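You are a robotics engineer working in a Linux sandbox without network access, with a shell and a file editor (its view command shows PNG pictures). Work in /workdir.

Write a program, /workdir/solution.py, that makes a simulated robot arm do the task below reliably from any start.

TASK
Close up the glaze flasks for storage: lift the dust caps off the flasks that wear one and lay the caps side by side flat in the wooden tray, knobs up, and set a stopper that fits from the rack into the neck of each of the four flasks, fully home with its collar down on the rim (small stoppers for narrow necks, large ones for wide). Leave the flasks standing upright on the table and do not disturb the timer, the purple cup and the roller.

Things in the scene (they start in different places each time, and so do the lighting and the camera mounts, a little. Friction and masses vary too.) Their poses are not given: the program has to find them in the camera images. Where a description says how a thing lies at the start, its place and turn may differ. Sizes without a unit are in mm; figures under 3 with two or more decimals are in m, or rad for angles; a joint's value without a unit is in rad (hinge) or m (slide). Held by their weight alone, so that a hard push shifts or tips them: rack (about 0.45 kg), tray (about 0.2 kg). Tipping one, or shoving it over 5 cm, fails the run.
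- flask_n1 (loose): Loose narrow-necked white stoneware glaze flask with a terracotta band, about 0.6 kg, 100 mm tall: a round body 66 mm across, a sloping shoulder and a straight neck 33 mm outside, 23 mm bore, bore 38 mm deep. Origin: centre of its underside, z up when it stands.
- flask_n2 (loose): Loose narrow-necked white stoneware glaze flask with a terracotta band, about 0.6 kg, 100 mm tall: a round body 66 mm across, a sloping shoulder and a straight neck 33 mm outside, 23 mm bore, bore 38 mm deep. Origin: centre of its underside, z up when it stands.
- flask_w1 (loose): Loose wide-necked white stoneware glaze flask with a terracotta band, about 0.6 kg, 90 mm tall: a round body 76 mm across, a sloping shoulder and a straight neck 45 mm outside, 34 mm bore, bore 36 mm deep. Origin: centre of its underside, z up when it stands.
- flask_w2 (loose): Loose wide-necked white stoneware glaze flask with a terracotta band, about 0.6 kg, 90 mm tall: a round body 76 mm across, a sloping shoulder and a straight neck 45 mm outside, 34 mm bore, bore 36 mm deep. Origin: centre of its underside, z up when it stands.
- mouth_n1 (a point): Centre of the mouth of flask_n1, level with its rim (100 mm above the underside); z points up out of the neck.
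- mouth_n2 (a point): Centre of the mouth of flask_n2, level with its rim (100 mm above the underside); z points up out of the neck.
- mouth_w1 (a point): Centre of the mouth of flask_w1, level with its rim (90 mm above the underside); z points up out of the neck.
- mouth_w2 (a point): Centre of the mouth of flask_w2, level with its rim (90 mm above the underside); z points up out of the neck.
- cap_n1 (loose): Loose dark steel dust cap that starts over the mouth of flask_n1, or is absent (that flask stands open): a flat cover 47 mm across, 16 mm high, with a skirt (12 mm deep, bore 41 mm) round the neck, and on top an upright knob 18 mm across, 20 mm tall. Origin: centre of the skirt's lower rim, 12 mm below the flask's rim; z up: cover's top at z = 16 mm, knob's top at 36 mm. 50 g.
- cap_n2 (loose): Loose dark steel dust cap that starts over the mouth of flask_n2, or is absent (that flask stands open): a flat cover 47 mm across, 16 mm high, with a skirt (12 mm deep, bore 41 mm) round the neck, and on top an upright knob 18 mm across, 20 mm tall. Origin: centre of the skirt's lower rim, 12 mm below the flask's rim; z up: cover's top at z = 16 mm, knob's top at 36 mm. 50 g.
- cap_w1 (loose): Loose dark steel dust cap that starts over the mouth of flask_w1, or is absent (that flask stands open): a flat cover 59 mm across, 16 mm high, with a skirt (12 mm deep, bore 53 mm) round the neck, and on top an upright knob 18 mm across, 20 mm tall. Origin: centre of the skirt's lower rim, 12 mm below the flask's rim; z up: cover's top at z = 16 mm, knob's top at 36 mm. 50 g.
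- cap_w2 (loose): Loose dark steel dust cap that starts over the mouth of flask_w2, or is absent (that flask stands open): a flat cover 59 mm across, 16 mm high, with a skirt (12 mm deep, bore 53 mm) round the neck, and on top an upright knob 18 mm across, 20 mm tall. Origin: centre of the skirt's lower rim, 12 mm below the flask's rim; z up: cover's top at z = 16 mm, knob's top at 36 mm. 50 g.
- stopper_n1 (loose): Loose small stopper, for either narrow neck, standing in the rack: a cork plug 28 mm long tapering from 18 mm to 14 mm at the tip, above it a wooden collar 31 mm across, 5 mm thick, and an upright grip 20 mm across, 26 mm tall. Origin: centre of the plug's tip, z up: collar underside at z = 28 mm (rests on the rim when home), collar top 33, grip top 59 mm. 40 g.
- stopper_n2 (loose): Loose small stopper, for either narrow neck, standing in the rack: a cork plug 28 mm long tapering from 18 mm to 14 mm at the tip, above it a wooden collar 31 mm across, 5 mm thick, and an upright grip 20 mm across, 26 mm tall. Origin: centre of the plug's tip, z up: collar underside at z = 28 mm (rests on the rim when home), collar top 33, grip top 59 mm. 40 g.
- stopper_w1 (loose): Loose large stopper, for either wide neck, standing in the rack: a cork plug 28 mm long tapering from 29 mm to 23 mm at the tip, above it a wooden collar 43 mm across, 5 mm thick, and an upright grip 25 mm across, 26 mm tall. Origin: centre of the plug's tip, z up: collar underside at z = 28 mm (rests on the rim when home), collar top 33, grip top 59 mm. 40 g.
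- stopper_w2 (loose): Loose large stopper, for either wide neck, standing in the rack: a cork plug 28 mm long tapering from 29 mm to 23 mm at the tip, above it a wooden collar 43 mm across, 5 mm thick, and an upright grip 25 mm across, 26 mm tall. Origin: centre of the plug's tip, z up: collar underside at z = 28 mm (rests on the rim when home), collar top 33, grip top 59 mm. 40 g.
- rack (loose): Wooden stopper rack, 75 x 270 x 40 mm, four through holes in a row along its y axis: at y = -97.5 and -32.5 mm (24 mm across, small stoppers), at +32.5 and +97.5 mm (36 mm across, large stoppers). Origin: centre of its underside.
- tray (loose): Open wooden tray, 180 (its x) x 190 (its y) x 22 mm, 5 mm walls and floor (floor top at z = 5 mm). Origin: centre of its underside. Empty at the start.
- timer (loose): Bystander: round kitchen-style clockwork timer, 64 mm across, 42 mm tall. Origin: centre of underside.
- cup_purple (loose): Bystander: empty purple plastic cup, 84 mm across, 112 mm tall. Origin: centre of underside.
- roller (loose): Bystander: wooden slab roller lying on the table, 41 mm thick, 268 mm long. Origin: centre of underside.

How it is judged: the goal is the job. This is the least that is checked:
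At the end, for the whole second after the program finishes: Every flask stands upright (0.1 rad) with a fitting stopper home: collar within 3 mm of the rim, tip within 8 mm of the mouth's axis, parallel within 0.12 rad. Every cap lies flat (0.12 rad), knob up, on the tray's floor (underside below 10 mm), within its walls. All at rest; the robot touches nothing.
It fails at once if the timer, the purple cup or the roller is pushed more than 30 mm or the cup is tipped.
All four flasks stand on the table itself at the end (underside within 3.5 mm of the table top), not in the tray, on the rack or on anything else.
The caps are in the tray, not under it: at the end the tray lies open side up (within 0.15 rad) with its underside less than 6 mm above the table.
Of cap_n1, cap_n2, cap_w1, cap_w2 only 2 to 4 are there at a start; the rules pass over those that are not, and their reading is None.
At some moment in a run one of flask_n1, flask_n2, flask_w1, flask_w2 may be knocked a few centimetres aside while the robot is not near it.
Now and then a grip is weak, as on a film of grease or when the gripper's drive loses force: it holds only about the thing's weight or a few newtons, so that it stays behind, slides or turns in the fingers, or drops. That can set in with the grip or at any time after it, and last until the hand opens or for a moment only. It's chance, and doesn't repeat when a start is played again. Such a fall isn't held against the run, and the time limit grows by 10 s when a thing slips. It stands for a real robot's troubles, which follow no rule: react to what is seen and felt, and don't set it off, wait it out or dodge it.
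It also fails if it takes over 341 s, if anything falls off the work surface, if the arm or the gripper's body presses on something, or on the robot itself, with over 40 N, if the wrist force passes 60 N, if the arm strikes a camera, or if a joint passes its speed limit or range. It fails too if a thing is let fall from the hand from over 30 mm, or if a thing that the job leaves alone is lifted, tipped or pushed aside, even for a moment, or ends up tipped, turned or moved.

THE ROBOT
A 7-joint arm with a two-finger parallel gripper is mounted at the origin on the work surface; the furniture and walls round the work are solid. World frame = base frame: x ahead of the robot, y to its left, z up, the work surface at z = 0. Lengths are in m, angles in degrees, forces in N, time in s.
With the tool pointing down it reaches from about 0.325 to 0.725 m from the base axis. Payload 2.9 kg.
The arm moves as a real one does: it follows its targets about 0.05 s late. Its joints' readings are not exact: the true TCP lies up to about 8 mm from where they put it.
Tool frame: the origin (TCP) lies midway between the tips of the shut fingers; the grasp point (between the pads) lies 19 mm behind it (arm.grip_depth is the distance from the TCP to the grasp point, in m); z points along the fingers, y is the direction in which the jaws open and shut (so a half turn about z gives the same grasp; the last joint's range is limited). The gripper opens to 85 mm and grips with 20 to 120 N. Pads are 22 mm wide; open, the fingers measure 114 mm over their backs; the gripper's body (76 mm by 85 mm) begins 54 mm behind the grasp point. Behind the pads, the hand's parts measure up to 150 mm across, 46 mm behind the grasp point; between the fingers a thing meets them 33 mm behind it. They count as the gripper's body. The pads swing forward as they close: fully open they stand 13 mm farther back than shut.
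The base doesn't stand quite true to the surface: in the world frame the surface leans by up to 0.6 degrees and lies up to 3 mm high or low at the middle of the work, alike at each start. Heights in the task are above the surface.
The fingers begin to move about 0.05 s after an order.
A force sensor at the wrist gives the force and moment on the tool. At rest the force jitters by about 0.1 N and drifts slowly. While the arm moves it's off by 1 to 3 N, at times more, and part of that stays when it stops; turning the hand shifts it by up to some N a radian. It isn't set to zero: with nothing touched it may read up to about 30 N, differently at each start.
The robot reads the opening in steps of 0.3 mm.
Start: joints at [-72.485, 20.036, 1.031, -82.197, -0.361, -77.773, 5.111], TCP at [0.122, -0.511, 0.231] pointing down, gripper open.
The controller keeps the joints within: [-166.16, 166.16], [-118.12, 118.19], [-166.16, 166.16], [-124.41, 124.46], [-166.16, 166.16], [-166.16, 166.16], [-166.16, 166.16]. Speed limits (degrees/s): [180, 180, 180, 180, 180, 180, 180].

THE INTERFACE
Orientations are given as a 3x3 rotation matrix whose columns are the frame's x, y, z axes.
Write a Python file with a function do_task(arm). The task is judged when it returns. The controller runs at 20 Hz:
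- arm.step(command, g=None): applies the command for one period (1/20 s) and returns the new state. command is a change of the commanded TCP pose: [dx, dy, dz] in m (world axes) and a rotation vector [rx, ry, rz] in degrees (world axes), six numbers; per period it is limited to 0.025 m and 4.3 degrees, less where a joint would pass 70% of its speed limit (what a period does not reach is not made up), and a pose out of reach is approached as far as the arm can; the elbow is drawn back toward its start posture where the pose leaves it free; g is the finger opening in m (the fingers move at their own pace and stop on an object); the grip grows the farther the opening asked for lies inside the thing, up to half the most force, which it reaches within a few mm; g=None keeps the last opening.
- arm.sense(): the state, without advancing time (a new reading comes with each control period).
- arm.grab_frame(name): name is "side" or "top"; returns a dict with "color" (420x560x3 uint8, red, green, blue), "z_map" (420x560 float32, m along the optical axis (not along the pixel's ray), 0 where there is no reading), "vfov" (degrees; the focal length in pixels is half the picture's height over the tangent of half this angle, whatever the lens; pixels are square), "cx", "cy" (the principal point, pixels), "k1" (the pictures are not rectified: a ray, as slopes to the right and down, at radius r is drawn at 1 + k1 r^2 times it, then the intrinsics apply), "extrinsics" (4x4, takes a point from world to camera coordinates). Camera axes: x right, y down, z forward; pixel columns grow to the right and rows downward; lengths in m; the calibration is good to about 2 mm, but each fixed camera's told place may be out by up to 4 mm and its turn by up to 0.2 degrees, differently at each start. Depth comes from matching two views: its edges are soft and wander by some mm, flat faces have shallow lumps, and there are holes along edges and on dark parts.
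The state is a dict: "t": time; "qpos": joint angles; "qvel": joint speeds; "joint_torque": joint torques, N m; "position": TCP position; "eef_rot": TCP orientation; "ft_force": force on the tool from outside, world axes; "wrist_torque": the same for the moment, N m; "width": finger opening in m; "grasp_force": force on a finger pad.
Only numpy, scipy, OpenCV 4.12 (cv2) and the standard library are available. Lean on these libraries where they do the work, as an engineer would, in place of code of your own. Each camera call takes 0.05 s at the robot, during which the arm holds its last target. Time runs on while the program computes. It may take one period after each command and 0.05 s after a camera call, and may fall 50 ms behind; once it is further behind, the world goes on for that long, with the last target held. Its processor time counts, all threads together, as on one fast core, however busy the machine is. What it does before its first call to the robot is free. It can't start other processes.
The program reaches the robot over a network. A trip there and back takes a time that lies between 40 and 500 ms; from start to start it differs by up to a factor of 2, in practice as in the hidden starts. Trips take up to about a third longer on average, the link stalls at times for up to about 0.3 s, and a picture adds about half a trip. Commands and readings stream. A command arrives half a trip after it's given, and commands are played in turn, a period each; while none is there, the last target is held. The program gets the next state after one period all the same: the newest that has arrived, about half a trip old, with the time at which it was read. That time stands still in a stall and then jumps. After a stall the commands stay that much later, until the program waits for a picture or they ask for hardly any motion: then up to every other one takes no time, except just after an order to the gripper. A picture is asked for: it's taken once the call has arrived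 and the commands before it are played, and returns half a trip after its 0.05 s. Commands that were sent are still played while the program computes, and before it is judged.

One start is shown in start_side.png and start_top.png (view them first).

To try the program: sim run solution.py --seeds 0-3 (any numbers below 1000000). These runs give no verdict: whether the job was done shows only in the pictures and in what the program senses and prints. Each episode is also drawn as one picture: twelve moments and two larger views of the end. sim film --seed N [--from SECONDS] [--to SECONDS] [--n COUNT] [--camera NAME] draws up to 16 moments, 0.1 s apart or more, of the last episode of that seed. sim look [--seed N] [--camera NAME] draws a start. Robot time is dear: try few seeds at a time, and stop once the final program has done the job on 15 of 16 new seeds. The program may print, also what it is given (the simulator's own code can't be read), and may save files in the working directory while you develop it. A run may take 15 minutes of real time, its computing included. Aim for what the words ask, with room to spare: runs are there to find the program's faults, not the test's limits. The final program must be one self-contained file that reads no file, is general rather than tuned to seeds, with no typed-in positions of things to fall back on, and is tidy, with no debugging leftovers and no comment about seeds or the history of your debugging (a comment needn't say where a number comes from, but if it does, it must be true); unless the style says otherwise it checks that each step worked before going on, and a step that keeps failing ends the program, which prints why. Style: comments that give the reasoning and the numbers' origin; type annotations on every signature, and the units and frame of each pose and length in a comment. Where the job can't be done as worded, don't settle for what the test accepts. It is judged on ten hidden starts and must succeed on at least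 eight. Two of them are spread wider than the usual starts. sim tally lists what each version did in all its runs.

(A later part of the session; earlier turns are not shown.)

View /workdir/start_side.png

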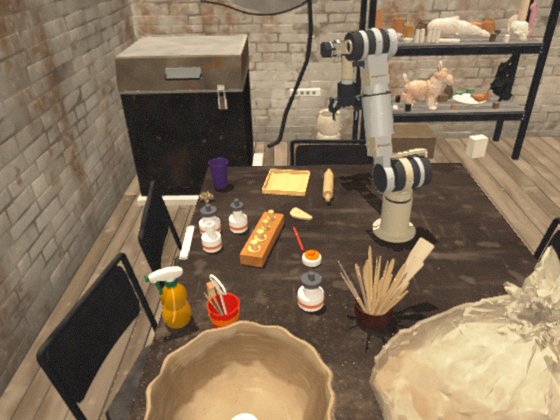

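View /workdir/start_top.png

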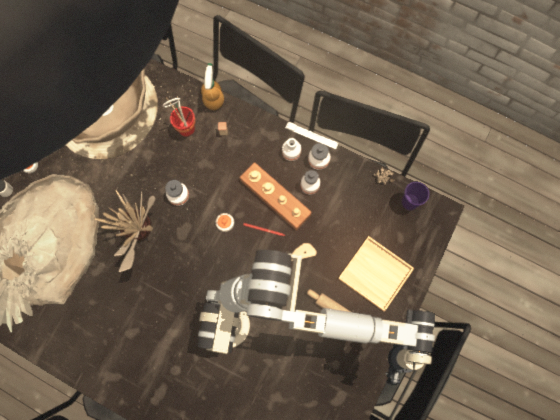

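```bash
cd /workdir; python3 - <<'E'
s=open('solution.py').read()
a=s.index('def fit_loose'); b=s.index('@dataclass\nclass Scene')
s=s[:a]+'''def fit_loose(scene: Scene, first: Scene, like: Piece, spot: Array) -> list[tuple[float, Piece]]:
    """The resting poses in which a piece could explain the pictures at spot, with their misfits."""
    top, side, floor = scene.top, scene.side, float(scene.floor(spot))
    middle = spot + (floor + 0.018) * UP

    def fit(pitch: float, heading: float) -> tuple[float, Piece, float]:
        """Fit the place, and the heading unless on end; returns misfit, pose, heights' misfit."""
        def lay(q: Array) -> Piece:
            """The piece for the parameters x, y and perhaps heading."""
            return like.laid(q[0], q[1], q[2] if len(q) > 2 else heading, pitch, floor)

        guess = np.r_[spot[:2], heading][:2 if abs(pitch) > 1.5 else 3]
        q, misfit, _ = top.fit(lambda u: top.piece_faces(lay(u)), guess,
                               (MM, MM, 0.05)[:len(guess)], middle, 0.042, first.top)
        piece = lay(q)
        # The outline from above tells place and heading; the heights and the side view tell the
        # pitch.  The side camera is out by its own few mm, so it gets a place of its own.
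        heights = top.height_misfit(piece, floor, middle)
        misfit *= heights * side.fit(lambda xy: side.piece_faces(lay(np.r_[xy, q[2:]])), q[:2],
                                     (MM, MM), middle, 0.042, first.side)[1]
        if piece.kind == "stopper" and abs(pitch) < 1.5:
            # A large stopper has nearly the same outline either way round, but cork is darker.
            plug, grip = top.sample(top.color[..., 1], piece.pos + np.array(
                [[[PLUG / 2], [(COLLAR_TOP + STOPPER_TOP) / 2]]]) * piece.axis)[0]
            misfit *= 1 if plug < grip else 2
        DBG2("   ", like.kind, like.size.name, np.degrees([pitch, *q[2:]]).round(), q[:2] * 1e3, misfit, round(heights * 1e6, 1))
        return misfit, piece, heights

    fits = []
    for pitch in sorted(like.rests(), reverse=True):
        if abs(pitch) > 1.5:
            fits.append(fit(pitch, 0.0))
        else:
            heading = min(np.radians(np.arange(0, 360, 30)), key=lambda h: top.height_misfit(
                like.laid(spot[0], spot[1], h, pitch, floor), floor, middle))
            turns = (0, np.pi) if like.kind == "stopper" else (0, -0.6, 0.6)
            fits += [fit(pitch, heading + by) for by in turns]
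        if fits[0][2] < (4.7 * MM) ** 2:  # upright, to within the depth's noise: look no further
            break
    return [(misfit, piece) for misfit, piece, heights in fits if heights < (7.5 * MM) ** 2]


'''+s[b:]
s=s.replace('''        fits += [fit_loose(scene, first, Piece(kind, size, spot), spot)
                 for size in SIZES if scene.count(kind, size) < first.count(kind, size)]''','''        for size in SIZES:
            if scene.count(kind, size) < first.count(kind, size):
                fits += fit_loose(scene, first, Piece(kind, size, spot), spot)''')
s=s.replace('''    risen &= ~robot_pixels(view) & ~robot_pixels(first.top)
''','''    risen &= ~robot_pixels(view) & ~robot_pixels(first.top)
    risen &= before - floor < 0.025  # whatever stood there at the start is no fallen piece
''')
s=s.replace('''    if first is not None:
        find_loose(scene, first)
''','''    if first is not None:
        find_loose(scene, first)
    elif len(scene.racked) != len(RACK_HOLES):
        raise StepFailed("four stoppers are not to be seen in the rack")
''')
s=s.replace('''    return np.vstack(points)
''','''    tops = np.vstack(points)
    # What is seen from above is taken as solid down to the table.
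    return np.vstack([tops] + [tops[tops[:, 2] > 0.05] * (1, 1, part) for part in (0.4, 0.7)])
''')
a=s.index('    def travel('); b=s.index('    def rest(')
s=s[:a]+'''    def travel(self, goal: Pose, opening: float | None = None) -> None:
        """Go up and across to above the goal, upright on the way, where the reach is known."""
        self.rise()
        above = np.r_[goal.pos[:2], TRAVEL_Z]
        if self.pose.tilt:
            self.move(Pose(self.pose.pos, self.pose.yaw))
        self.move(Pose(above, goal.yaw), 0.36, opening)
        if goal.tilt:
            self.move(goal.at(above))

'''+s[b:]
a=s.index('    def lower('); b=s.index('    def set_fingers(')
s=s[:a]+'''    def lower(self, z: float, speed: float = FEEL_SPEED) -> float | None:
        """Go straight down to z unless something is touched; returns the TCP's z at the touch."""
        zero = np.mean([s["ft_force"][2] for s in self.hold(0.1)])
        deadline = self.state["t"] + 4 + 3 * abs(self.pose.pos[2] - z) / speed
        waits = 0
        while waits < 6:  # the readings lag, so a touch may be told after the last command
            if self.state["t"] > deadline:
                raise StepFailed("the arm does not follow downward")
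            # Never lead the readings by more than 0.35 s of travel, even if the link stalls.
            next_z = max(z, self.pose.pos[2] - speed * PERIOD,
                         min(self.pose.pos[2], self.state["position"][2] - 0.35 * speed - MM))
            waits += next_z == z
            state = self.step(self.pose.at(np.r_[self.pose.pos[:2], next_z]))
            if state["ft_force"][2] - zero > TOUCH:
                # The controller presses ever harder while its target lies beyond the contact.
                touched = float(state["position"][2])
                self.step(self.pose.at(np.r_[self.pose.pos[:2], touched + MM]))
                self.hold(0.25)
                return touched
        return None

'''+s[b:]
a=s.index('    def grip('); b=s.index('def clearance(')
s=s[:a]+'''    def grip(self, across: float) -> None:
        """Close on a thing of a known width, far enough inside it for the full force."""
        self.set_fingers(across - 9 * MM)

    def holds(self, across: float) -> bool:
        """Whether a thing of this width is between the pads, which give by up to 3 mm."""
        return -6 * MM < self.state["width"] - across < 3 * MM

    def check_grip(self, across: float) -> None:
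        """Fail unless a thing of this width is still between the pads."""
        if not self.holds(across):
            raise StepFailed("the thing has slipped out of the fingers")

    def feel(self, across: float, opening: float, speed: float) -> float:
        """Close at speed (m/s) round a standing cylinder until a pad meets it, then open again.

        Returns its centre's distance from the TCP along the tool's y.  A flask gives way at about
        2 N, so only the fingers move: at rest the force sensor is good to 0.1 N.
        """
        jaws = self.pose.rot[:, 1]
        zero = np.mean([s["ft_force"] @ jaws for s in self.hold(0.25)])
        order = opening
        while self.state["grasp_force"] < 0.4:  # N; a sliding cap takes less
            if order < across - 8 * MM:
                raise StepFailed("the fingers find no flask")
            order = max(order - speed * PERIOD, min(order, self.state["width"] - 0.35 * speed))
            self.step(opening=order)
        width = self.state["width"]
        pushes = [self.state["ft_force"] @ jaws]
        pushes += [self.step(opening=opening)["ft_force"] @ jaws for _ in range(3)]
        self.hold(0.3)
        return float(np.sign(np.mean(pushes) - zero) * max(width - across, 0) / 2)


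def pad_setback(opening: float) -> float:
    """How far the fingertips stand behind the TCP: they swing back by 13 mm at 85 mm."""
    return 0.013 * (opening / 0.085) ** 2.5


def in_reach(pose: Pose) -> bool:
    """Whether the elbow allows a pose and the way down to it.

    From a fit to the joint readings: the shoulder is 0.228 m high, the wrist 0.313 m behind the
    TCP, and their distance 0.38 m with the elbow at its limit and 0.81 m with it straight.
    """
    wrists = np.array([pose.pos, np.r_[pose.pos[:2], TRAVEL_Z]]) - 0.313 * pose.rot[:, 2]
    spans = np.linalg.norm(wrists - 0.228 * UP, axis=1)
    return bool(spans.min() > 0.40 and spans.max() < 0.79)


'''+s[b:]
s=s.replace('''              (0.052, 0.02, 0.075), (0.073, 0.038, 0.043), (0.17, 0.07, 0.07))''','''              (0.052, 0.02, 0.075), (0.073, 0.038, 0.043), (0.15, 0.05, 0.05), (0.24, 0.1, 0.1))''').replace("obstacles[apart(obstacles, pose.pos) < 0.3] - pose.pos","obstacles - pose.pos")
a=s.index('TIP_GAP = 5')
s=s[:a]+'''TIP_GAP = 5 * MM  # fingertips stay this far above a cover or collar: the heights are good to 3 mm
JAW_ROOM = 26 * MM  # the fingers come down this much wider than the thing to be taken
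LET_GO = 16 * MM  # and open by this much to leave it
ROOMY = 0.02  # more clearance than this is no reason to turn the hand further
SLOT = 0.04  # caps go this far off the tray's centre lines: wide ones 21 mm apart, 15 from a wall
FIRM = 35.0  # N on a pad; a sound grip shows about 60
# The hand's greatest tilts: at the table its fingertips would touch beyond 50 degrees.
TILT_AT_TABLE, TILT_AT_MOUTH = np.radians(50), np.radians(65)


@dataclass
class Grasp:
    """A way to hold a piece."""
    piece: Piece  # as it lies before it is taken
    pose: Pose  # the TCP's as it takes it, table frame
    across: float  # the piece's width between the pads
    approach: float  # from this far above the pose the fingers could meet the piece

    @property
    def origin(self) -> Array:
        """The piece's origin in the tool frame."""
        return (self.piece.pos - self.pose.pos) @ self.pose.rot

    @property
    def upright_tilt(self) -> float:
        """The hand's tilt at which the piece is upright."""
        side = np.sign(np.cos(self.piece.heading - self.pose.yaw))
        return 0.0 if self.piece.upright else self.pose.tilt - side * (np.pi / 2 - self.piece.pitch)


class Job:
    """The steps of the task."""

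    def __init__(self, arm: Any) -> None:
        self.arm, self.hand, self.align = arm, Hand(arm), Alignment()
        self.first: Scene | None = None
        self.scene: Scene | None = None

    # ----- Looking -----

    def survey(self) -> None:
        """Look at the table with the arm out of the way, where it started."""
        start = self.hand.start
        if self.scene and apart(self.hand.pose.pos, start.pos) < 0.01:
            self.hand.hold(2.0)  # a second look: by then the elbow has swung back out of the view
        elif self.scene:
            self.hand.travel(start)
        top = View([self.arm.grab_frame("top") for _ in range(3)],
                   self.first and self.first.top.plane)
        side = View([self.arm.grab_frame("side")], self.first and self.first.side.plane)
        self.scene = read_scene(top, side, self.first)
        self.first = self.first or copy.deepcopy(self.scene)
        self.hand.step()

    def check_flasks(self) -> None:
        """Fail if a flask has left its place.  The side camera sees in under the raised hand."""
        depth, side = self.arm.grab_frame("side")["z_map"], self.scene.side
        low = (side.height > 0.01) & (side.height < 0.06) & (depth > 0)
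        for flask in self.scene.flasks:
            body = apart(side.points[low], flask.pos) < flask.size.body / 2 * MM + 8 * MM
            farther = (depth - side.depth)[low][body]
            farther = farther[farther > -0.05]  # what is much nearer only hides the flask
            DBG2("chk", len(farther), np.mean(abs(farther) > 0.014).round(2))
            # The depth differs by about 6 mm from frame to frame.
            if len(farther) > 30 and np.mean(abs(farther) > 0.014) > 0.25:
                raise StepFailed("a flask has moved")

    # ----- Choosing poses (table frame) -----

    def obstacles_round(self, pos: Array, own: float) -> Array:
        """The obstacles near pos, less the thing being handled, which lies within own of it."""
        gaps = apart(self.scene.obstacles, pos)
        return self.scene.obstacles[(gaps > own) & (gaps < 0.3)]

    def best_pose(self, pos: Array, held: Array, opening: float, own: float, tilt: float = 0.0,
                  sweep: float = 0.0) -> tuple[Pose, float]:
        """The roomiest pose that puts the tool-frame point held at pos, and its clearance.

        own: as in obstacles_round.  sweep: a turn that the hand will make there, whose middle
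        is the pose's yaw.
        """
        points = self.obstacles_round(pos, own)
        wrist = self.hand.pose.yaw - bearing(self.hand.pose.pos)
        options = []
        for angle in np.radians(np.arange(-90, 91, 15)):  # well inside the last joint's range
            pose = Pose(pos, bearing(pos) + angle, tilt)
            pose = pose.at(pos - pose.rot @ held)
            room = min(clearance(points, Pose(pose.pos, pose.yaw + part, tilt), opening)
                       for part in np.unique(np.linspace(-sweep / 2, sweep / 2, 5)))
            if not tilt or in_reach(pose):
                options.append((min(room, ROOMY) - 0.002 * abs(angle - wrist), pose, room))
        if not options:
            raise StepFailed("the tilted hand cannot reach the place")
        return max(options, key=lambda option: option[0])[1:]

    def upright_grasp(self, piece: Piece) -> Grasp:
        """Take a knob or grip from straight above."""
        foot, radius, top, _ = np.array(piece.profile[-1]) * MM
        own = 0.04 if piece.kind == "cap" else 0.03
        pose = self.best_pose(piece.pos, (foot + TIP_GAP) * UP, 2 * radius + JAW_ROOM, own)[0]
        return Grasp(piece, pose, 2 * radius, top - foot + 2 * MM)

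    def fallen_grasp(self, piece: Piece) -> Grasp:
        """Take a fallen piece across its axis, leaning over its top end so as to right it later."""
        points = self.obstacles_round(piece.middle, 0.034)
        off = (piece.heading - bearing(piece.pos) + np.pi / 2) % np.pi - np.pi / 2
        yaw = bearing(piece.pos) + off
        side = np.sign(np.cos(piece.heading - yaw))
        by_grip = piece.kind == "stopper" and abs(piece.pitch) < 1
        across = (piece.size.grip if by_grip else 2 * max(p[1] for p in piece.profile)) * MM
        options = []
        for lean in np.radians(np.arange(-30, 46, 7.5)):
            left = np.pi / 2 - piece.pitch - lean  # the tilt the other way that makes it upright
            pose = Pose(piece.middle, yaw, side * lean)
            if by_grip:  # the corner of the 22 mm pad stays 3 mm off the collar
                along = COLLAR_TOP + 3 * MM + 0.011 * np.sin(left) + 2 * MM * np.cos(left)
                pose = pose.at(piece.pos + along * piece.axis + 2 * MM * pose.rot[:, 2])
            else:
                pose = pose.at(piece.middle + (8 * MM + pad_setback(across)) * pose.rot[:, 2])
            room = clearance(points, pose, across + LET_GO)
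            if in_reach(pose) and room > 0:
                # Best is a grasp that rights it in one go; then the least tilt at either end.
                options.append((left < TILT_AT_MOUTH, min(room, 0.008) - 0.01 * max(left, lean),
                                Grasp(piece, pose, across, 0.035)))
        if not options:
            raise StepFailed(f"a fallen {piece.kind} lies where the hand cannot get at it")
        return max(options, key=lambda option: option[:2])[2]

    def slots(self) -> list[Array]:
        """The four places for caps on the tray's floor."""
        return [self.scene.tray.at(x, y, TRAY_FLOOR) for x in (-SLOT, SLOT) for y in (-SLOT, SLOT)]

    def clear_of_others(self, cap: Piece, pos: Array) -> bool:
        """Whether a cap at pos would be clear of all other loose pieces."""
        return all(apart(pos, other.middle) > (cap.size.cover + other.size.cover) / 2 * MM
                   for other in self.scene.loose if other is not cap)

    def stowed(self, piece: Piece) -> bool:
        """Whether it is a cap that lies knob up in a slot, clear of the walls and its fellows."""
        return (piece.kind == "cap" and piece.upright and self.clear_of_others(piece, piece.pos)
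                and min(apart(piece.pos, slot) for slot in self.slots()) < 0.014)

    def free_spot(self) -> Array:
        """The emptiest patch of bare table at mid reach between the tray and the flasks."""
        view = self.scene.top
        near = view.points[..., 0] > 0
        taken = near & ((abs(view.height) > 0.015) | (view.color.max(2) > view.bright()))
        tree = spatial.KDTree(view.points[taken][:, :2])
        ends = [bearing(thing.pos) for thing in (self.scene.tray, *self.scene.flasks)]
        spots = np.array([turn(angle) @ (r, 0, 0) for r in np.arange(0.45, 0.61, 0.02)
                          for angle in np.arange(min(ends), max(ends) + 0.2, 0.04)])
        return spots[tree.query(spots[:, :2])[0].argmax()]

    # ----- Aligning camera and arm -----

    def hover(self, goal: Pose, height: float, opening: float | None = None,
              look: bool = True) -> None:
        """Come to rest at a height above an arm-frame pose; look: only if no flask has moved."""
        self.hand.travel(goal, opening)
        if look:
            self.check_flasks()
        if np.linalg.norm(self.hand.hold(0.15)[-1]["position"] - self.hand.pose.pos) > 0.012:
            self.hand.settle()
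        self.hand.move(goal.at(goal.pos + height * UP), 0.2)
        self.hand.settle()

    def feel_height(self) -> None:
        """Learn the table's height in the arm frame by touching the tray's floor."""
        self.align.plane = self.scene.top.plane.copy()
        floor = self.scene.tray.at(0, 0, TRAY_FLOOR)
        goal = self.align.to_arm(self.best_pose(floor, np.zeros(3), 0.0, 0.0)[0])
        self.hover(goal, 0.022, 0.0, look=False)  # arm and camera may each be out by 8 mm
        touched = self.hand.lower(goal.pos[2] - 0.022)
        if touched is None:
            raise StepFailed("the fingers do not find the tray's floor")
        DBG("dz", touched - goal.pos[2])
        self.align.plane[2] += touched - goal.pos[2]
        self.align.levelled = True

    def feel_flask(self, flask: Flask) -> bool:
        """Measure a flask's place from two directions at right angles; False if it is hemmed in."""
        capped = flask.state == "capped"
        across = (flask.size.cover if capped else flask.size.neck) * MM
        doubt = self.align.predict(flask.pos)[1]
        opening = min(across + 2 * (5 * MM + 2.3 * doubt), 0.085)
        depth = 0.012 + pad_setback(opening) * 0.7  # the pads come forward as they close
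        middle, room = self.best_pose(flask.mouth, -depth * UP, opening,
                                      flask.size.body / 2 * MM + 5 * MM, sweep=np.pi / 2)
        if room < doubt:
            return False
        now = self.hand.pose.yaw - bearing(self.hand.pose.pos) + bearing(flask.pos)
        yaws = sorted(middle.yaw + np.array([-1, 1]) * np.pi / 4, key=lambda y: abs(y - now))
        goal = self.align.to_arm(Pose(middle.pos, yaws[0]))
        self.hover(goal, depth + 0.012, opening)
        if self.hand.lower(goal.pos[2], 0.025) is not None:
            raise StepFailed("a finger landed on a flask")
        centre = goal.pos
        for yaw in yaws:
            self.hand.move(Pose(centre, yaw), 0.05)
            self.hand.rest()
            off = self.hand.feel(across, opening, 0.012 if doubt > 4 * MM else 0.008)
            if capped and abs(off) > MM:  # the cap slid until its skirt met the neck
                off += np.sign(off) * SKIRT_PLAY
            jaws = self.hand.pose.rot[:, 1]
            centre = centre + jaws * ((self.hand.state["position"] - centre) @ jaws + off)
        DBG("felt", flask.size.name, flask.state, flask.pos, "pred", self.align.predict(flask.pos), "meas", (centre - flask.pos)[:2], room)
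        self.align.add(flask.pos, centre, 3 * MM if capped else 0.7 * MM)
        return True

    # ----- Handling pieces -----

    def take(self, grasp: Grasp) -> None:
        """Grip a piece and lift it to travelling height."""
        opening = min(grasp.across + (JAW_ROOM if grasp.piece.upright else LET_GO), 0.085)
        goal = self.align.to_arm(grasp.pose)
        self.hover(goal, grasp.approach, opening)
        for _ in range(3):
            # An early touch is the cover of a cap that lies askew, unless it is very early.
            touched = self.hand.lower(goal.pos[2], 0.025)
            if touched is not None and touched > goal.pos[2] + 0.012:
                raise StepFailed(f"a finger landed on a {grasp.piece.kind}")
            self.hand.grip(grasp.across)
            DBG("gripped", grasp.piece.kind, grasp.piece.size.name, touched and touched - goal.pos[2], self.hand.state["width"], np.degrees([grasp.pose.tilt, grasp.upright_tilt]))
            if not self.hand.holds(grasp.across):
                break
            # Lift it slowly at first, while it would still fall back into its seat.
            self.hand.rise(self.hand.pose.pos[2] + 0.01, 0.04)
            self.hand.hold(0.2)
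            if self.hand.holds(grasp.across) and self.hand.state["grasp_force"] > FIRM:
                self.hand.rise()
                return
            print(f"Weak grip on a {grasp.piece.kind}: setting it back")
            self.hand.lower(goal.pos[2], 0.025)
            if not grasp.piece.upright:  # it may have rolled
                break
            self.hand.set_fingers(opening)
        self.hand.set_fingers(opening)
        raise StepFailed(f"no firm grip on a {grasp.piece.kind}")

    def let_go(self, grasp: Grasp) -> None:
        """Open the fingers and draw them clear."""
        self.hand.set_fingers(min(grasp.across + LET_GO, 0.085))
        self.hand.rise()

    def set_down(self, grasp: Grasp, spot: Array, tilt: float) -> None:
        """Lower the held piece onto a spot (table frame) until it touches, and leave it there."""
        piece = grasp.piece
        pitch = np.pi / 2 - abs(tilt - grasp.upright_tilt)
        origin = spot + piece.laid(0, 0, 0, pitch, 0.0).pos[2] * UP
        pose = self.best_pose(origin, grasp.origin, grasp.across + LET_GO, 0.03, tilt)[0]
        goal = self.align.to_arm(pose)
        self.hover(goal, 0.018, look=False)  # it may have slid down in the fingers by 15 mm
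        self.hand.check_grip(grasp.across)
        touched = self.hand.lower(goal.pos[2] - 0.02)
        DBG("set down", spot, touched and touched - goal.pos[2], self.hand.state["grasp_force"])
        self.let_go(grasp)

    def insert(self, grasp: Grasp, mouth: Array, look: bool = True) -> bool:
        """Lower the held stopper into a hole (table frame); let go only once its plug is in."""
        pose = self.best_pose(mouth - PLUG * UP, grasp.origin, grasp.across + LET_GO, 0.04,
                              grasp.upright_tilt)[0]
        home = self.align.to_arm(pose)
        self.hover(home, PLUG + 0.016, look=look)
        # The tip on the rim stops the hand 28 mm early, or 23 if the stopper slides up in the
        # fingers.  The collar on the rim stops it on time, or as early as the stopper has slid down.
        early = 0.016 if grasp.piece.upright else 0.01
        # Try round about, first along the pads: the fingers centre a stopper only between them.
        for x, y in ((0, 0), (1, 0), (-1, 0), (0, 1), (0, -1), (2, 0), (-2, 0)):
            self.hand.check_grip(grasp.across)
            if x or y:
                aside = home.pos + turn(home.yaw) @ (x, y, 0) * 4.5 * MM
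                self.hand.move(home.at(np.r_[aside[:2], self.hand.pose.pos[2]]), 0.05)
                self.hand.rest()
            touched = self.hand.lower(home.pos[2] - 0.012)
            DBG("insert", x, y, touched and touched - home.pos[2], self.hand.state["width"], self.hand.state["grasp_force"])
            self.hand.check_grip(grasp.across)
            if touched is None:
                break
            if touched < home.pos[2] + early:
                self.let_go(grasp)
                return True
            self.hand.rise(max(touched, home.pos[2] + PLUG) + 5 * MM, 0.05)
        self.hand.rise()
        return False

    def carry(self, grasp: Grasp, deliver: Callable[[], None]) -> None:
        """Take a piece and deliver it; if that fails, set it down safely rather than keep it."""
        self.take(grasp)
        try:
            self.hand.check_grip(grasp.across)
            deliver()
        except StepFailed:
            if self.hand.holds(grasp.across):
                from_rack = any(grasp.piece is stopper for stopper in self.scene.racked)
                if not (from_rack and self.insert(grasp, grasp.piece.pos + PLUG * UP, look=False)):
                    self.set_down(grasp, self.free_spot(), grasp.pose.tilt)
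            raise

    def right_cap(self, cap: Piece) -> None:
        """Turn an overturned cap as far as the hand can and set it down, to fall onto its skirt."""
        grasp = self.fallen_grasp(cap)
        tilt = float(np.clip(grasp.upright_tilt, -TILT_AT_TABLE, TILT_AT_TABLE))
        self.carry(grasp, lambda: self.set_down(grasp, self.free_spot(), tilt))

    def stow_cap(self, cap: Piece) -> None:
        """Take an upright cap to the roomiest free slot of the tray."""
        grasp = self.upright_grasp(cap)
        free = [slot for slot in self.slots() if self.clear_of_others(cap, slot)]
        if not free:
            raise StepFailed("the tray has no room for another cap")
        slot = max(free, key=lambda s: self.best_pose(s, grasp.origin, KNOB + LET_GO, 0.03)[1])
        self.carry(grasp, lambda: self.set_down(grasp, slot, 0.0))
        self.scene.loose = [p for p in self.scene.loose if p is not cap]
        self.scene.loose.append(Piece("cap", cap.size, slot))

    def close_flask(self, flask: Flask, grasp: Grasp) -> None:
        """Set a stopper into a flask's neck."""
        def deliver() -> None:
            """Insert it."""
            if not self.insert(grasp, flask.mouth):
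                raise StepFailed("a stopper does not go into its neck")

        self.carry(grasp, deliver)
        self.scene.racked = [s for s in self.scene.racked if s is not grasp.piece]

    def fetch_stopper(self, stopper: Piece, bare: list[Flask]) -> None:
        """Set a fallen stopper into a neck or, failing a grasp for that, lay it where one is."""
        grasp = self.upright_grasp(stopper) if stopper.upright else self.fallen_grasp(stopper)
        if abs(grasp.upright_tilt) < TILT_AT_MOUTH:
            self.close_flask(max((f for f in bare if f.size is stopper.size), key=lambda f: (
                self.best_pose(f.mouth - PLUG * UP, grasp.origin, grasp.across + LET_GO, 0.04,
                               grasp.upright_tilt)[1])), grasp)
        else:  # one that stands on its head is also turned onto its side
            tilt = grasp.pose.tilt if stopper.pitch > -1 else np.sign(grasp.upright_tilt) * 0.7
            self.carry(grasp, lambda: self.set_down(grasp, self.free_spot(), tilt))

    # ----- The order of work -----

    def steps_left(self) -> int:
        """How many caps and stoppers the last survey showed to be out of their places."""
        caps = sum(self.first.count("cap", size) for size in SIZES)
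        return (caps - sum(self.stowed(piece) for piece in self.scene.loose)
                + sum(flask.state != "stoppered" for flask in self.scene.flasks))

    def work(self) -> None:
        """Do as much as can be done on the strength of the last survey."""
        scene = self.scene
        flasks = sorted(scene.flasks, key=lambda f: bearing(f.pos))
        if not self.align.levelled:
            self.feel_height()
        if not len(self.align.spots):  # an open neck tells the most, a narrow cap leaves more room
            order = sorted(flasks, key=lambda f: (f.state != "open", f.size.cover))
            if not any(self.feel_flask(flask) for flask in order):
                raise StepFailed("no flask stands free enough to be felt")

        # Caps first.  Those astray in the tray go before the rest, as they block slots.
        caps = [p for p in scene.loose if p.kind == "cap" and not self.stowed(p)]
        caps.sort(key=lambda cap: apart(cap.pos, scene.tray.pos))
        caps += [find_cap_on(scene.top, f) for f in flasks if f.state == "capped"]
        for cap in caps:
            if not cap.upright:
                return self.right_cap(cap)
            self.stow_cap(cap)
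        if caps:
            return  # lifting a cap can shift its flask by a millimetre: survey before the stoppers

        bare = [f for f in flasks if f.state == "open"]
        for flask in sorted(bare, key=lambda f: -self.align.predict(f.pos)[1]):
            if self.align.predict(flask.pos)[1] > 1.3 * MM:
                self.feel_flask(flask)
        if fallen := [p for p in scene.loose if p.kind == "stopper"]:
            return self.fetch_stopper(fallen[0], bare)
        for flask in reversed(bare):
            fitting = [s for s in scene.racked if s.size is flask.size]
            if not fitting:
                raise StepFailed(f"no stopper for a {flask.size.name} neck is to be seen")
            nearest = min(fitting, key=lambda s: apart(s.pos, flask.pos))
            self.close_flask(flask, self.upright_grasp(nearest))
        if not bare:
            raise StepFailed("a cap is not to be seen")


def do_task(arm: Any) -> None:
    """Survey and work in rounds until the job is seen to be done, or the rounds bring nothing."""
    cv2.setNumThreads(1)  # all threads' time counts, so more of them gain nothing
    job = Job(arm)
    fewest, vain_rounds, trouble = np.inf, 0, "the steps bring no progress"
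    while vain_rounds < 5:
        vain_rounds += 1
        try:
            job.survey()
            left = job.steps_left()
            DBG("survey", left, [(f.size.name[0] + f.state[0], f.pos[:2]) for f in job.scene.flasks], len(job.scene.racked), [(p.kind, p.size.name, p.middle, np.degrees([p.heading, p.pitch]).round(), round(min(apart(p.pos, s) for s in job.slots()) * 1e3)) for p in job.scene.loose])
            if left == 0:
                print("Done: every flask is stoppered and every cap lies in the tray")
                return
            if left < fewest:
                fewest, vain_rounds = left, 0
            job.work()
        except StepFailed as failure:
            trouble = str(failure)
            DBG(f"Step failed: {trouble}")
            job.hand.rise()
    print(f"Gave up: {trouble}")


def DBG(*a, **k): print(*a, **k)
def DBG2(*a): pass
'''
s=s.replace("from dataclasses","import copy\nfrom dataclasses").replace("copy.deepcopy(self.scene)","copy.copy(self.scene)")
s=s.replace('''        self.spots = np.zeros((0, 2))''','''        self.levelled = False  # whether that plane's height has been felt yet
        self.spots = np.zeros((0, 2))''')
s=s.replace('''        self.scene.loose = [p for p in self.scene.loose if p is not cap]
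        self.scene.loose.append(Piece("cap", cap.size, slot))''','''        others = [piece for piece in self.scene.loose if piece is not cap]
        self.scene.loose = others + [Piece("cap", cap.size, slot)]''')
open('solution.py','w').write(s)
E
OMP_NUM_THREADS=1 python3 t3.py | grep -v 'cap off'
cat > drop2.py <<'E'

_work=Job.work
def _w(j):
    if not getattr(j,'did',0):
        j.did=1; sc=j.scene; h=j.hand
        j.feel_height(); j.feel_flask(min(sc.flasks,key=lambda f:(f.state!='open',f.size.cover)))
        cf=j.check_flasks; j.check_flasks=lambda:None
        used=[]
        def spot():
            c=[turn(a)@(r,0,0) for r in np.arange(.44,.62,.02) for a in np.arange(-.45,.75,.04)]
            p=max(c,key=lambda p:min([apart(sc.obstacles,p).min(),-sc.tray.inset(p,TRAY)]+[apart(p,q)-.05 for q in used])); used.append(p); return p
        for s in (sc.racked[0],sc.racked[3]):
            g=j.upright_grasp(s); j.take(g); j.set_down(g,spot(),.5)
        j.check_flasks=cf
        return
    _work(j)
Job.work=_w
E
python3 mk.py drop2.py; time sim run dev.py --seeds 2-4
```

```text
== 4 5.744647371999999 ['nc', 'wo', 'no', 'wo'] 0
  -> stopper narrow [0.3   0.381 0.016] [472. -12.]
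  -> stopper narrow [0.44  0.463 0.016] [100. -12.]
  -> cap wide [ 0.653 -0.288  0.026] [284. -46.]
  -> stopper wide [ 0.655 -0.14   0.021] [ 30. -19.]
  -> stopper wide [0.596 0.152 0.021] [292. -19.]
== 3 4.940736978 ['no', 'no', 'wo', 'wo'] 1
  -> stopper narrow [0.392 0.269 0.016] [326. -12.]
  -> stopper wide [ 0.382 -0.207  0.021] [231.  20.]
  -> cap narrow [ 0.282 -0.317  0.024] [300. -36.]
  -> cap narrow [0.699 0.037 0.024] [ -5. -36.]
== 2 7.564026011000003 ['no', 'wo', 'no', 'wo'] 0
  -> cap narrow [ 0.37  -0.338  0.024] [ -2. -36.]
  -> stopper narrow [ 0.434 -0.227  0.016] [266. -12.]
  -> stopper narrow [0.43  0.448 0.016] [460. -12.]
  -> stopper wide [0.486 0.343 0.021] [100. -19.]
  -> cap wide [0.532 0.079 0.026] [-17. -46.]
  -> stopper wide [ 0.596 -0.248  0.021] [267. -19.]
== 1 1.9994918140000024 ['ws', 'ws', 'ns', 'ns'] 0
  -> cap wide [ 0.394 -0.396  0.013] [ 0. 90.]
  -> cap narrow [ 0.47  -0.382  0.013] [ 0. 90.]
seed 2: stopped at 361.01 s: out of time (361.01 s, 23.62 s of it while the program computed)
  peaks (forces smoothed over 0.04 s; joint_speed as a share of its limit): {'wrist_N': 20.26, 'joint_speed': 0.75}
  printed:
    numpy/_core/fromnumeric.py:3860: RuntimeWarning: Mean of empty slice.
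      return _methods._mean(a, axis=axis, dtype=dtype,
    numpy/_core/_methods.py:144: RuntimeWarning: invalid value encountered in scalar divide
      ret = ret.dtype.type(ret / rcount)
    [2.1] survey 6 [('nc', array([ 0.6275, -0.0769])), ('wc', array([0.4359, 0.265 ])), ('no', array([0.6498, 0.1513])), ('wo', array([0.5882, 0.0729]))] 4 []
    [11.9] dz -0.0005283092927294737
    [34.6] felt narrow open [0.6498 0.1513 0.    ] pred (array([0., 0.]), 0.00670820393249937) meas [ 0.0007 -0.0004] 0.01759551687162972
    [42.5] gripped stopper narrow None 0.017728 [0. 0.]
    [52.7] set down [0.5448 0.1989 0.    ] -0.00461737226958174 59.451491832733154
    [61.3] gripped stopper wide None 0.022991 [0. 0.]
    [70.5] set down [ 0.5676 -0.1944  0.    ] -0.0007743907049192408 59.642212986946106
    [78.8] survey 6 [('nc', array([ 0.6273, -0.0768])), ('no', array([0.6478, 0.1543])), ('wc', array([0.4358, 0.2648])), ('wo', array([0.5621, 0.1051]))] 2 [('stopper', 'narrow', array([0.553 , 0.2284, 0.0157]), array([430., -12.]), 536), ('stopper', 'wide', array([ 0.605 , -0.2253,  0.0211]), array([313., -19.]), 134)]
    [86.5] gripped cap narrow None 0.015235 [0. 0.]
    Weak grip on a cap: setting it back
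    [89.4] gripped cap narrow None 0.015235 [0. 0.]
    [97.9] set down [ 0.4864 -0.4251  0.005 ] 0.0003473299909268618 60.51923632621765
    [107.9] gripped cap wide None 0.015235 [0. 0.]
    [117.7] set down [ 0.5553 -0.3354  0.005 ] 0.00072502657508694 60.69149851799011
    [126.3] survey 4 [('no', array([ 0.6273, -0.0768])), ('no', array([0.6478, 0.1543])), ('wo', array([0.4357, 0.2646])), ('wo', array([0.5622, 0.1051]))] 2 [('stopper', 'narrow', array([0.5529, 0.2283, 0.0157]), array([ 70., -12.]), 535), ('cap', 'narrow', array([ 0.4869, -0.4219,  0.013 ]), array([ 0., 90.]), 3), ('cap', 'wide', array([ 0.5555, -0.3331,  0.013 ]), array([ 0., 90.]), 2), ('stopper', 'wide', array([ 0.6047, -0.2255,  0.0211]), array([314., -19.]), 134)]
    [144.9] felt wide open [0.4357 0.2646 0.    ] pred (array([ 0.0006, -0.0004]), 0.0018489792612576053) meas [0.0015 0.    ] 0.04314528347625967
    [161.1] felt narrow open [ 0.6273 -0.0768  0.    ] pred (array([ 0.0006, -0.0004]), 0.0017703546378234425) meas [ 0.0008 -0.0046] 0.054586894471040245
    [169.0] gripped stopper narrow None 0.016897000000000002 [ 22.5    -79.4442]
    [178.4] set down [0.3356 0.2998 0.    ] -0.0008019557168147118 59.396236538887024
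    [189.6] survey 4 [('no', array([ 0.6266, -0.0762])), ('no', array([0.6479, 0.1543])), ('wo', array([0.4349, 0.2648])), ('wo', array([0.5622, 0.105 ]))] 2 [('stopper', 'narrow', array([0.3449, 0.3258, 0.0157]), array([432., -12.]), 658), ('cap', 'narrow', array([ 0.4867, -0.4221,  0.013 ]), array([ 0., 90.]), 3), ('cap', 'wide', array([ 0.5557, -0.3329,  0.013 ]), array([ 0., 90.]), 2), ('stopper', 'wide', array([ 0.605 , -0.2253,  0.0211]), array([313., -19.]), 134)]
    [200.2] gripped stopper narrow None 0.016897000000000002 [ 37.5    -64.4442]
    [215.0] insert 0 0 0.021059906000251677 0.014404 58.83601075049228
    [218.7] insert 1 0 0.021105214568755498 0.014404 59.11448637954891
    [222.6] insert -1 0 0.020470503315790117 0.014404 59.09055948257446
    [226.0] insert 0 1 0.021088683646970946 0.014404 58.875294041535824
    [229.4] insert 0 -1 0.0211088465418984 0.014404 58.920000021703345
    [235.1] insert 2 0 -0.00596671032449804 0.014404 58.41661909376853
    [245.2] survey 4 [('no', array([ 0.6224, -0.0797])), ('no', array([0.6478, 0.1543])), ('wo', array([0.4348, 0.2648])), ('wo', array([0.5622, 0.1052]))] 2 [('stopper', 'narrow', array([ 0.711 , -0.0243,  0.0157]), array([392., -12.]), 322), ('cap', 'narrow', array([ 0.4867, -0.4219,  0.013 ]), array([ 0., 90.]), 3), ('cap', 'wide', array([ 0.5557, -0.3329,  0.013 ]), array([ 0., 90.]), 2), ('stopper', 'wide', array([ 0.605 , -0.2253,  0.0211]), array([313., -19.]), 134)]
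    [256.5] gripped stopper narrow None 0.017174000000000002 [   0.     -101.9442]
    [265.2] set down [0.5501 0.2134 0.    ] -0.0009702753250547119 60.46883287636774
    [276.4] survey 4 [('no', array([ 0.6225, -0.0798])), ('no', array([0.6478, 0.1543])), ('wo', array([0.4349, 0.2648])), ('wo', array([0.5622, 0.1051]))] 2 [('stopper', 'narrow', array([0.5596, 0.2407, 0.0157]), array([ 66., -12.]), 548), ('cap', 'wide', array([ 0.5557, -0.3329,  0.013 ]), array([ 0., 90.]), 2), ('cap', 'narrow', array([ 0.4874, -0.4224,  0.013 ]), array([ 0., 90.]), 3), ('stopper', 'wide', array([ 0.6049, -0.2254,  0.0211]), array([313., -19.]), 134)]
    [286.4] gripped stopper narrow None 0.016897000000000002 [ 22.5    -79.4442]
    [297.2] set down [ 0.3835 -0.2354  0.    ] -0.0004308495698002613 60.339717864990234
    [306.0] survey 4 [('no', array([ 0.6225, -0.0798])), ('no', array([0.6478, 0.1543])), ('wo', array([0.4349, 0.2649])), ('wo', array([0.5621, 0.1051]))] 2 [('cap', 'wide', array([ 0.5558, -0.3329,  0.013 ]), array([ 0., 90.]), 1), ('cap', 'narrow', array([ 0.487 , -0.4219,  0.013 ]), array([ 0., 90.]), 1), ('stopper', 'narrow', array([ 0.4138, -0.2412,  0.0157]), array([344., -12.]), 143), ('stopper', 'wide', array([ 0.605 , -0.2253,  0.0211]), array([313., -19.]), 132)]
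    [312.7] gripped stopper narrow None 0.016897000000000002 [ 45.     -56.9442]
    [323.9] insert 0 0 0.02660660537270823 0.016897000000000002 59.01335120201111
    [326.2] insert 1 0 0.02737348664775885 0.016897000000000002 58.851547837257385
    [331.8] insert -1 0 -0.0002674175123262984 0.016897000000000002 58.088491559028625
    [340.4] survey 3 [('ns', array([ 0.6234, -0.0795])), ('no', array([0.6478, 0.1543])), ('wo', array([0.4348, 0.2648])), ('wo', array([0.5622, 0.1051]))] 2 [('cap', 'wide', array([ 0.5557, -0.333 ,  0.013 ]), array([ 0., 90.]), 2), ('cap', 'narrow', array([ 0.4873, -0.4224,  0.013 ]), array([ 0., 90.]), 3), ('stopper', 'wide', array([ 0.6046, -0.2254,  0.0211]), array([314., -19.]), 133)]
    [349.2] gripped stopper wide None 0.02216 [ 15.     -94.0935]
    [357.1] set down [ 0.3836 -0.2353  0.    ] -0.0007938141613117559 59.27393138408661
seed 3: stopped at 277.09 s: the program stopped with an error, or used up its computing time (277.09 s, 13.46 s of it while the program computed)
  peaks (forces smoothed over 0.04 s; joint_speed as a share of its limit): {'wrist_N': 27.03, 'joint_speed': 0.75}
  printed:
    numpy/_core/fromnumeric.py:3860: RuntimeWarning: Mean of empty slice.
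      return _methods._mean(a, axis=axis, dtype=dtype,
    numpy/_core/_methods.py:144: RuntimeWarning: invalid value encountered in scalar divide
      ret = ret.dtype.type(ret / rcount)
    Traceback (most recent call last):
      File "/workdir/dev.py", line 1275, in do_task
        print('log',i); _pk.dump((_R.L,_R.F),f); f.close()
                        ~~~~~~~~^^^^^^^^^^^^^^^
    OSError: [Errno 27] File too large
    [1.8] survey 6 [('nc', array([ 0.623 , -0.1856])), ('nc', array([ 0.5959, -0.0775])), ('wo', array([0.4864, 0.3422])), ('wo', array([0.5585, 0.2671]))] 4 []
    [9.9] dz 0.003505677495917194
    [29.8] felt wide open [0.4864 0.3422 0.    ] pred (array([0., 0.]), 0.00670820393249937) meas [0.0058 0.0057] 0.015766797959084856
    [37.8] gripped stopper narrow None 0.018005 [0. 0.]
    [45.7] set down [0.3488 0.2998 0.    ] 0.0002189075438866414 59.826770424842834
    [55.5] gripped stopper wide None 0.022991 [0. 0.]
    [64.7] set down [ 0.4919 -0.1685  0.    ] -0.0027498611042159962 59.981176257133484
    [73.0] survey 6 [('nc', array([ 0.6229, -0.1855])), ('nc', array([ 0.5959, -0.0775])), ('wo', array([0.4783, 0.3494])), ('wo', array([0.5535, 0.31  ]))] 2 [('stopper', 'narrow', array([0.3794, 0.2654, 0.0157]), array([311., -12.]), 592), ('stopper', 'wide', array([ 0.4834, -0.2013,  0.0211]), array([328.,  20.]), 124)]
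    [80.4] gripped cap narrow None 0.015512000000000001 [0. 0.]
    [89.3] set down [ 0.4072 -0.3812  0.005 ] -0.0022077403956573365 61.448959708213806
    [97.2] gripped cap narrow None 0.015512000000000001 [0. 0.]
    [105.0] set down [ 0.4915 -0.3057  0.005 ] -0.001822905010781424 60.954129695892334
    [112.7] survey 4 [('no', array([ 0.5971, -0.0773])), ('no', array([ 0.6241, -0.1852])), ('wo', array([0.4783, 0.3494])), ('wo', array([0.5535, 0.3099]))] 2 [('stopper', 'narrow', array([0.3796, 0.2653, 0.0157]), array([310., -12.]), 590), ('cap', 'narrow', array([ 0.405 , -0.3766,  0.013 ]), array([ 0., 90.]), 4), ('cap', 'narrow', array([ 0.4938, -0.302 ,  0.013 ]), array([ 0., 90.]), 3), ('stopper', 'wide', array([ 0.4834, -0.2013,  0.0211]), array([328.,  20.]), 122)]
    [130.5] felt narrow open [ 0.6241 -0.1852  0.    ] pred (array([0.0051, 0.0049]), 0.0032564941312497276) meas [0.0046 0.0022] 0.021774630093559965
    [140.1] gripped stopper narrow None 0.017451 [ 45.     -56.9442]
    [155.0] insert 0 0 -0.00204665303240463 0.017451 59.6635365486145
    [163.0] survey 3 [('no', array([ 0.5974, -0.0772])), ('ns', array([ 0.6255, -0.1843])), ('wo', array([0.4783, 0.3494])), ('wo', array([0.5536, 0.3099]))] 2 [('cap', 'narrow', array([ 0.405 , -0.3766,  0.013 ]), array([ 0., 90.]), 5), ('cap', 'narrow', array([ 0.4937, -0.302 ,  0.013 ]), array([ 0., 90.]), 4), ('stopper', 'wide', array([ 0.4831, -0.201 ,  0.0211]), array([328.,  20.]), 124)]
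    [171.1] gripped stopper wide None 0.022437000000000002 [ 30.     -40.3462]
    [184.9] set down [0.5886 0.0406 0.    ] 0.0016169359889670054 59.57841396331787
    [186.7] Step failed: a flask has moved
    [193.6] survey 3 [('ns', array([ 0.6256, -0.1843])), ('no', array([ 0.5974, -0.0771])), ('wo', array([0.4783, 0.3494])), ('wo', array([0.5536, 0.3099]))] 2 [('cap', 'narrow', array([ 0.405 , -0.3766,  0.013 ]), array([ 0., 90.]), 6), ('cap', 'narrow', array([ 0.4937, -0.302 ,  0.013 ]), array([ 0., 90.]), 4), ('stopper', 'wide', array([0.6085, 0.0642, 0.0211]), array([52., 20.]), 361)]
    [198.1] Step failed: a flask has moved
    [205.3] survey 3 [('ns', array([ 0.6256, -0.1843])), ('no', array([ 0.5972, -0.0773])), ('wo', array([0.4783, 0.3494])), ('wo', array([0.5535, 0.31  ]))] 2 [('cap', 'narrow', array([ 0.405 , -0.3766,  0.013 ]), array([ 0., 90.]), 4), ('cap', 'narrow', array([ 0.4937, -0.302 ,  0.013 ]), array([ 0., 90.]), 3), ('stopper', 'wide', array([0.6086, 0.0643, 0.0211]), array([52., 20.]), 359)]
    [214.6] gripped stopper wide None 0.022714 [ 30.     -40.3462]
    [225.4] insert 0 0 0.004260249447162481 0.022437000000000002 59.80346739292145
    [234.3] survey 2 [('ns', array([ 0.6256, -0.1843])), ('no', array([ 0.5972, -0.0773])), ('ws', array([0.4785, 0.3498])), ('wo', array([0.5536, 0.3099]))] 2 [('cap', 'narrow', array([ 0.405 , -0.3766,  0.013 ]), array([ 0., 90.]), 6), ('cap', 'narrow', array([ 0.4936, -0.302 ,  0.013 ]), array([ 0., 90.]), 4)]
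    [242.2] gripped stopper wide None 0.022991 [0. 0.]
    [252.0] insert 0 0 0.0009186601181004062 0.022991 60.73763608932495
    [261.3] gripped stopper narrow None 0.018005 [0. 0.]
    [270.6] insert 0 0 0.0011708873107931367 0.018005 59.7622811794281
    [277.0] survey 0 [('ns', array([ 0.5975, -0.077 ])), ('ns', array([ 0.6256, -0.1843])), ('ws', array([0.4786, 0.3498])), ('ws', array([0.5541, 0.3107]))] 0 [('cap', 'narrow', array([ 0.405 , -0.3766,  0.013 ]), array([ 0., 90.]), 4), ('cap', 'narrow', array([ 0.4937, -0.302 ,  0.013 ]), array([ 0., 90.]), 2)]
    Done: every flask is stoppered and every cap lies in the tray
    log 5
seed 4: stopped at 341.01 s: out of time (341.01 s, 18.34 s of it while the program computed)
  peaks (forces smoothed over 0.04 s; joint_speed as a share of its limit): {'wrist_N': 20.14, 'joint_speed': 0.58}
  printed:
    [1.7] survey 6 [('wc', array([ 0.6689, -0.0832])), ('nc', array([ 0.5566, -0.088 ])), ('wo', array([0.3402, 0.2894])), ('no', array([0.655 , 0.0968]))] 4 []
    [10.7] dz 0.007033168758153007
    [31.1] felt narrow open [0.655  0.0968 0.    ] pred (array([0., 0.]), 0.00670820393249937) meas [0.007  0.0001] 0.04572493873160934
    [38.3] gripped stopper narrow None 0.017728 [0. 0.]
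    [49.6] set down [0.4848 0.3535 0.    ] -0.002186089155157167 59.51776385307312
    [57.0] gripped stopper wide None 0.022991 [0. 0.]
    [66.0] set down [ 0.4289 -0.1663  0.    ] -0.001414993096296606 59.671032428741455
    [73.7] survey 6 [('wc', array([ 0.6688, -0.0832])), ('nc', array([ 0.5566, -0.0879])), ('wo', array([0.3402, 0.2894])), ('no', array([0.6532, 0.0972]))] 2 [('stopper', 'wide', array([ 0.4368, -0.2121,  0.0211]), array([277., -19.]), 150), ('stopper', 'narrow', array([0.5157, 0.341 , 0.0157]), array([338., -12.]), 677)]
    [80.8] gripped cap narrow None 0.015235 [0. 0.]
    [91.1] set down [ 0.5598 -0.4098  0.005 ] -5.609091833321672e-05 59.67633068561554
    [98.5] gripped cap wide None 0.015235 [0. 0.]
    [105.4] set down [ 0.4857 -0.3243  0.005 ] -0.0009563759040218077 60.224438309669495
    [113.2] survey 4 [('no', array([ 0.5577, -0.0877])), ('wo', array([0.3402, 0.2894])), ('wo', array([ 0.6691, -0.0831])), ('no', array([0.6532, 0.0972]))] 2 [('cap', 'narrow', array([ 0.5587, -0.4054,  0.013 ]), array([ 0., 90.]), 5), ('stopper', 'wide', array([ 0.4368, -0.212 ,  0.0211]), array([277., -19.]), 151), ('stopper', 'narrow', array([0.5156, 0.3411, 0.0157]), array([338., -12.]), 677), ('cap', 'wide', array([ 0.4833, -0.3185,  0.013 ]), array([ 0., 90.]), 7)]
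    [133.1] felt wide open [0.3402 0.2894 0.    ] pred (array([0.0064, 0.0001]), 0.0025380709445412077) meas [0.0071 0.0025] 0.038617099645379044
    [149.4] felt narrow open [ 0.5577 -0.0877  0.    ] pred (array([0.0068, 0.0003]), 0.0016328004602684625) meas [ 0.0097 -0.0015] 0.022004189679246916
    [158.0] gripped stopper wide None 0.021606 [ 45.     -64.0935]
    [169.6] insert 0 0 0.02656513347617953 0.021606 55.82550823688507
    [173.3] insert 1 0 0.027090207322800264 0.021606 56.064473390579224
    [176.8] insert -1 0 0.0255322209229987 0.021606 56.07532203197479
    [179.2] insert 0 1 0.026008549184325824 0.021606 56.147897243499756
    [181.7] insert 0 -1 0.02726387834389868 0.021606 55.85964739322662
    [185.6] insert 2 0 0.027063068268526697 0.021606 55.72038173675537
    [189.7] insert -2 0 0.02489037009843728 0.021606 55.72979271411896
    [201.6] set down [ 0.5576 -0.1928  0.    ] 0.0018627848183120077 54.88303005695343
    [203.4] Step failed: a stopper does not go into its neck
    [211.1] survey 4 [('no', array([ 0.5574, -0.0865])), ('wo', array([0.3394, 0.2889])), ('no', array([0.6532, 0.0972])), ('wo', array([ 0.6691, -0.0831]))] 2 [('cap', 'narrow', array([ 0.5588, -0.4054,  0.013 ]), array([ 0., 90.]), 5), ('cap', 'wide', array([ 0.483 , -0.3184,  0.013 ]), array([ 0., 90.]), 7), ('stopper', 'narrow', array([0.5158, 0.3411, 0.0157]), array([338., -12.]), 677), ('stopper', 'wide', array([ 0.5601, -0.214 ,  0.0211]), array([296., -19.]), 144)]
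    [222.2] gripped stopper narrow None 0.017174000000000002 [ 15.     -86.9442]
    [232.6] set down [ 0.4563 -0.1785  0.    ] -0.0012445556554009293 61.89167771372013
    [241.9] survey 4 [('no', array([ 0.5572, -0.0866])), ('wo', array([0.3394, 0.2889])), ('no', array([0.6532, 0.0972])), ('wo', array([ 0.669 , -0.0831]))] 2 [('cap', 'narrow', array([ 0.5589, -0.4054,  0.013 ]), array([ 0., 90.]), 5), ('stopper', 'narrow', array([ 0.4633, -0.2079,  0.0157]), array([277., -12.]), 149), ('cap', 'wide', array([ 0.4829, -0.3184,  0.013 ]), array([ 0., 90.]), 7), ('stopper', 'wide', array([ 0.5601, -0.214 ,  0.0211]), array([297., -19.]), 144)]
    [249.2] gripped stopper narrow None 0.017174000000000002 [ 45.     -56.9442]
    [259.4] insert 0 0 0.02433168439386818 0.017174000000000002 57.65816330909729
    [263.4] insert 1 0 0.024616774912480988 0.017174000000000002 57.53289341926575
    [266.4] insert -1 0 0.023411883162802294 0.017174000000000002 57.82249867916107
    [272.5] insert 0 1 -0.0024419989973147455 0.017174000000000002 57.31565773487091
    [281.5] survey 3 [('no', array([ 0.5573, -0.0866])), ('wo', array([0.3394, 0.2888])), ('ns', array([0.6551, 0.0948])), ('wo', array([ 0.6691, -0.0831]))] 2 [('cap', 'narrow', array([ 0.5588, -0.4054,  0.013 ]), array([ 0., 90.]), 5), ('cap', 'wide', array([ 0.4828, -0.3184,  0.013 ]), array([ 0., 90.]), 7), ('stopper', 'wide', array([ 0.5601, -0.214 ,  0.0211]), array([296., -19.]), 144)]
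    [291.7] gripped stopper wide None 0.020498000000000002 [ 30.     -79.0935]
    [302.1] set down [ 0.4563 -0.1785  0.    ] -0.0008822503294300156 55.81679105758667
    [309.9] survey 3 [('no', array([ 0.5573, -0.0865])), ('wo', array([0.3394, 0.2889])), ('ns', array([0.655 , 0.0947])), ('wo', array([ 0.6692, -0.0831]))] 2 [('cap', 'narrow', array([ 0.5591, -0.4055,  0.013 ]), array([ 0., 90.]), 5), ('cap', 'wide', array([ 0.4831, -0.3184,  0.013 ]), array([ 0., 90.]), 7), ('stopper', 'wide', array([ 0.454 , -0.1953,  0.0211]), array([303., -19.]), 161)]
    [319.3] gripped stopper wide None 0.02216 [ 45.     -64.0935]
    [330.9] insert 0 0 0.02056910123694561 0.02216 56.86848700046539
    [333.6] insert 1 0 0.021398778941064428 0.02216 56.68969810009003
    [337.3] insert -1 0 0.01938510274760774 0.02216 56.07326030731201
    [340.3] insert 0 1 0.020717009843337686 0.02216 56.59831702709198
seed 2 drawn, picture: /workdir/pics/film_15_2.png
seed 3 drawn, picture: /workdir/pics/film_15_3.png
seed 4 drawn, picture: /workdir/pics/film_15_4.png
3 run

real	15m49.621s
user	0m0.032s
sys	0m0.004s
```

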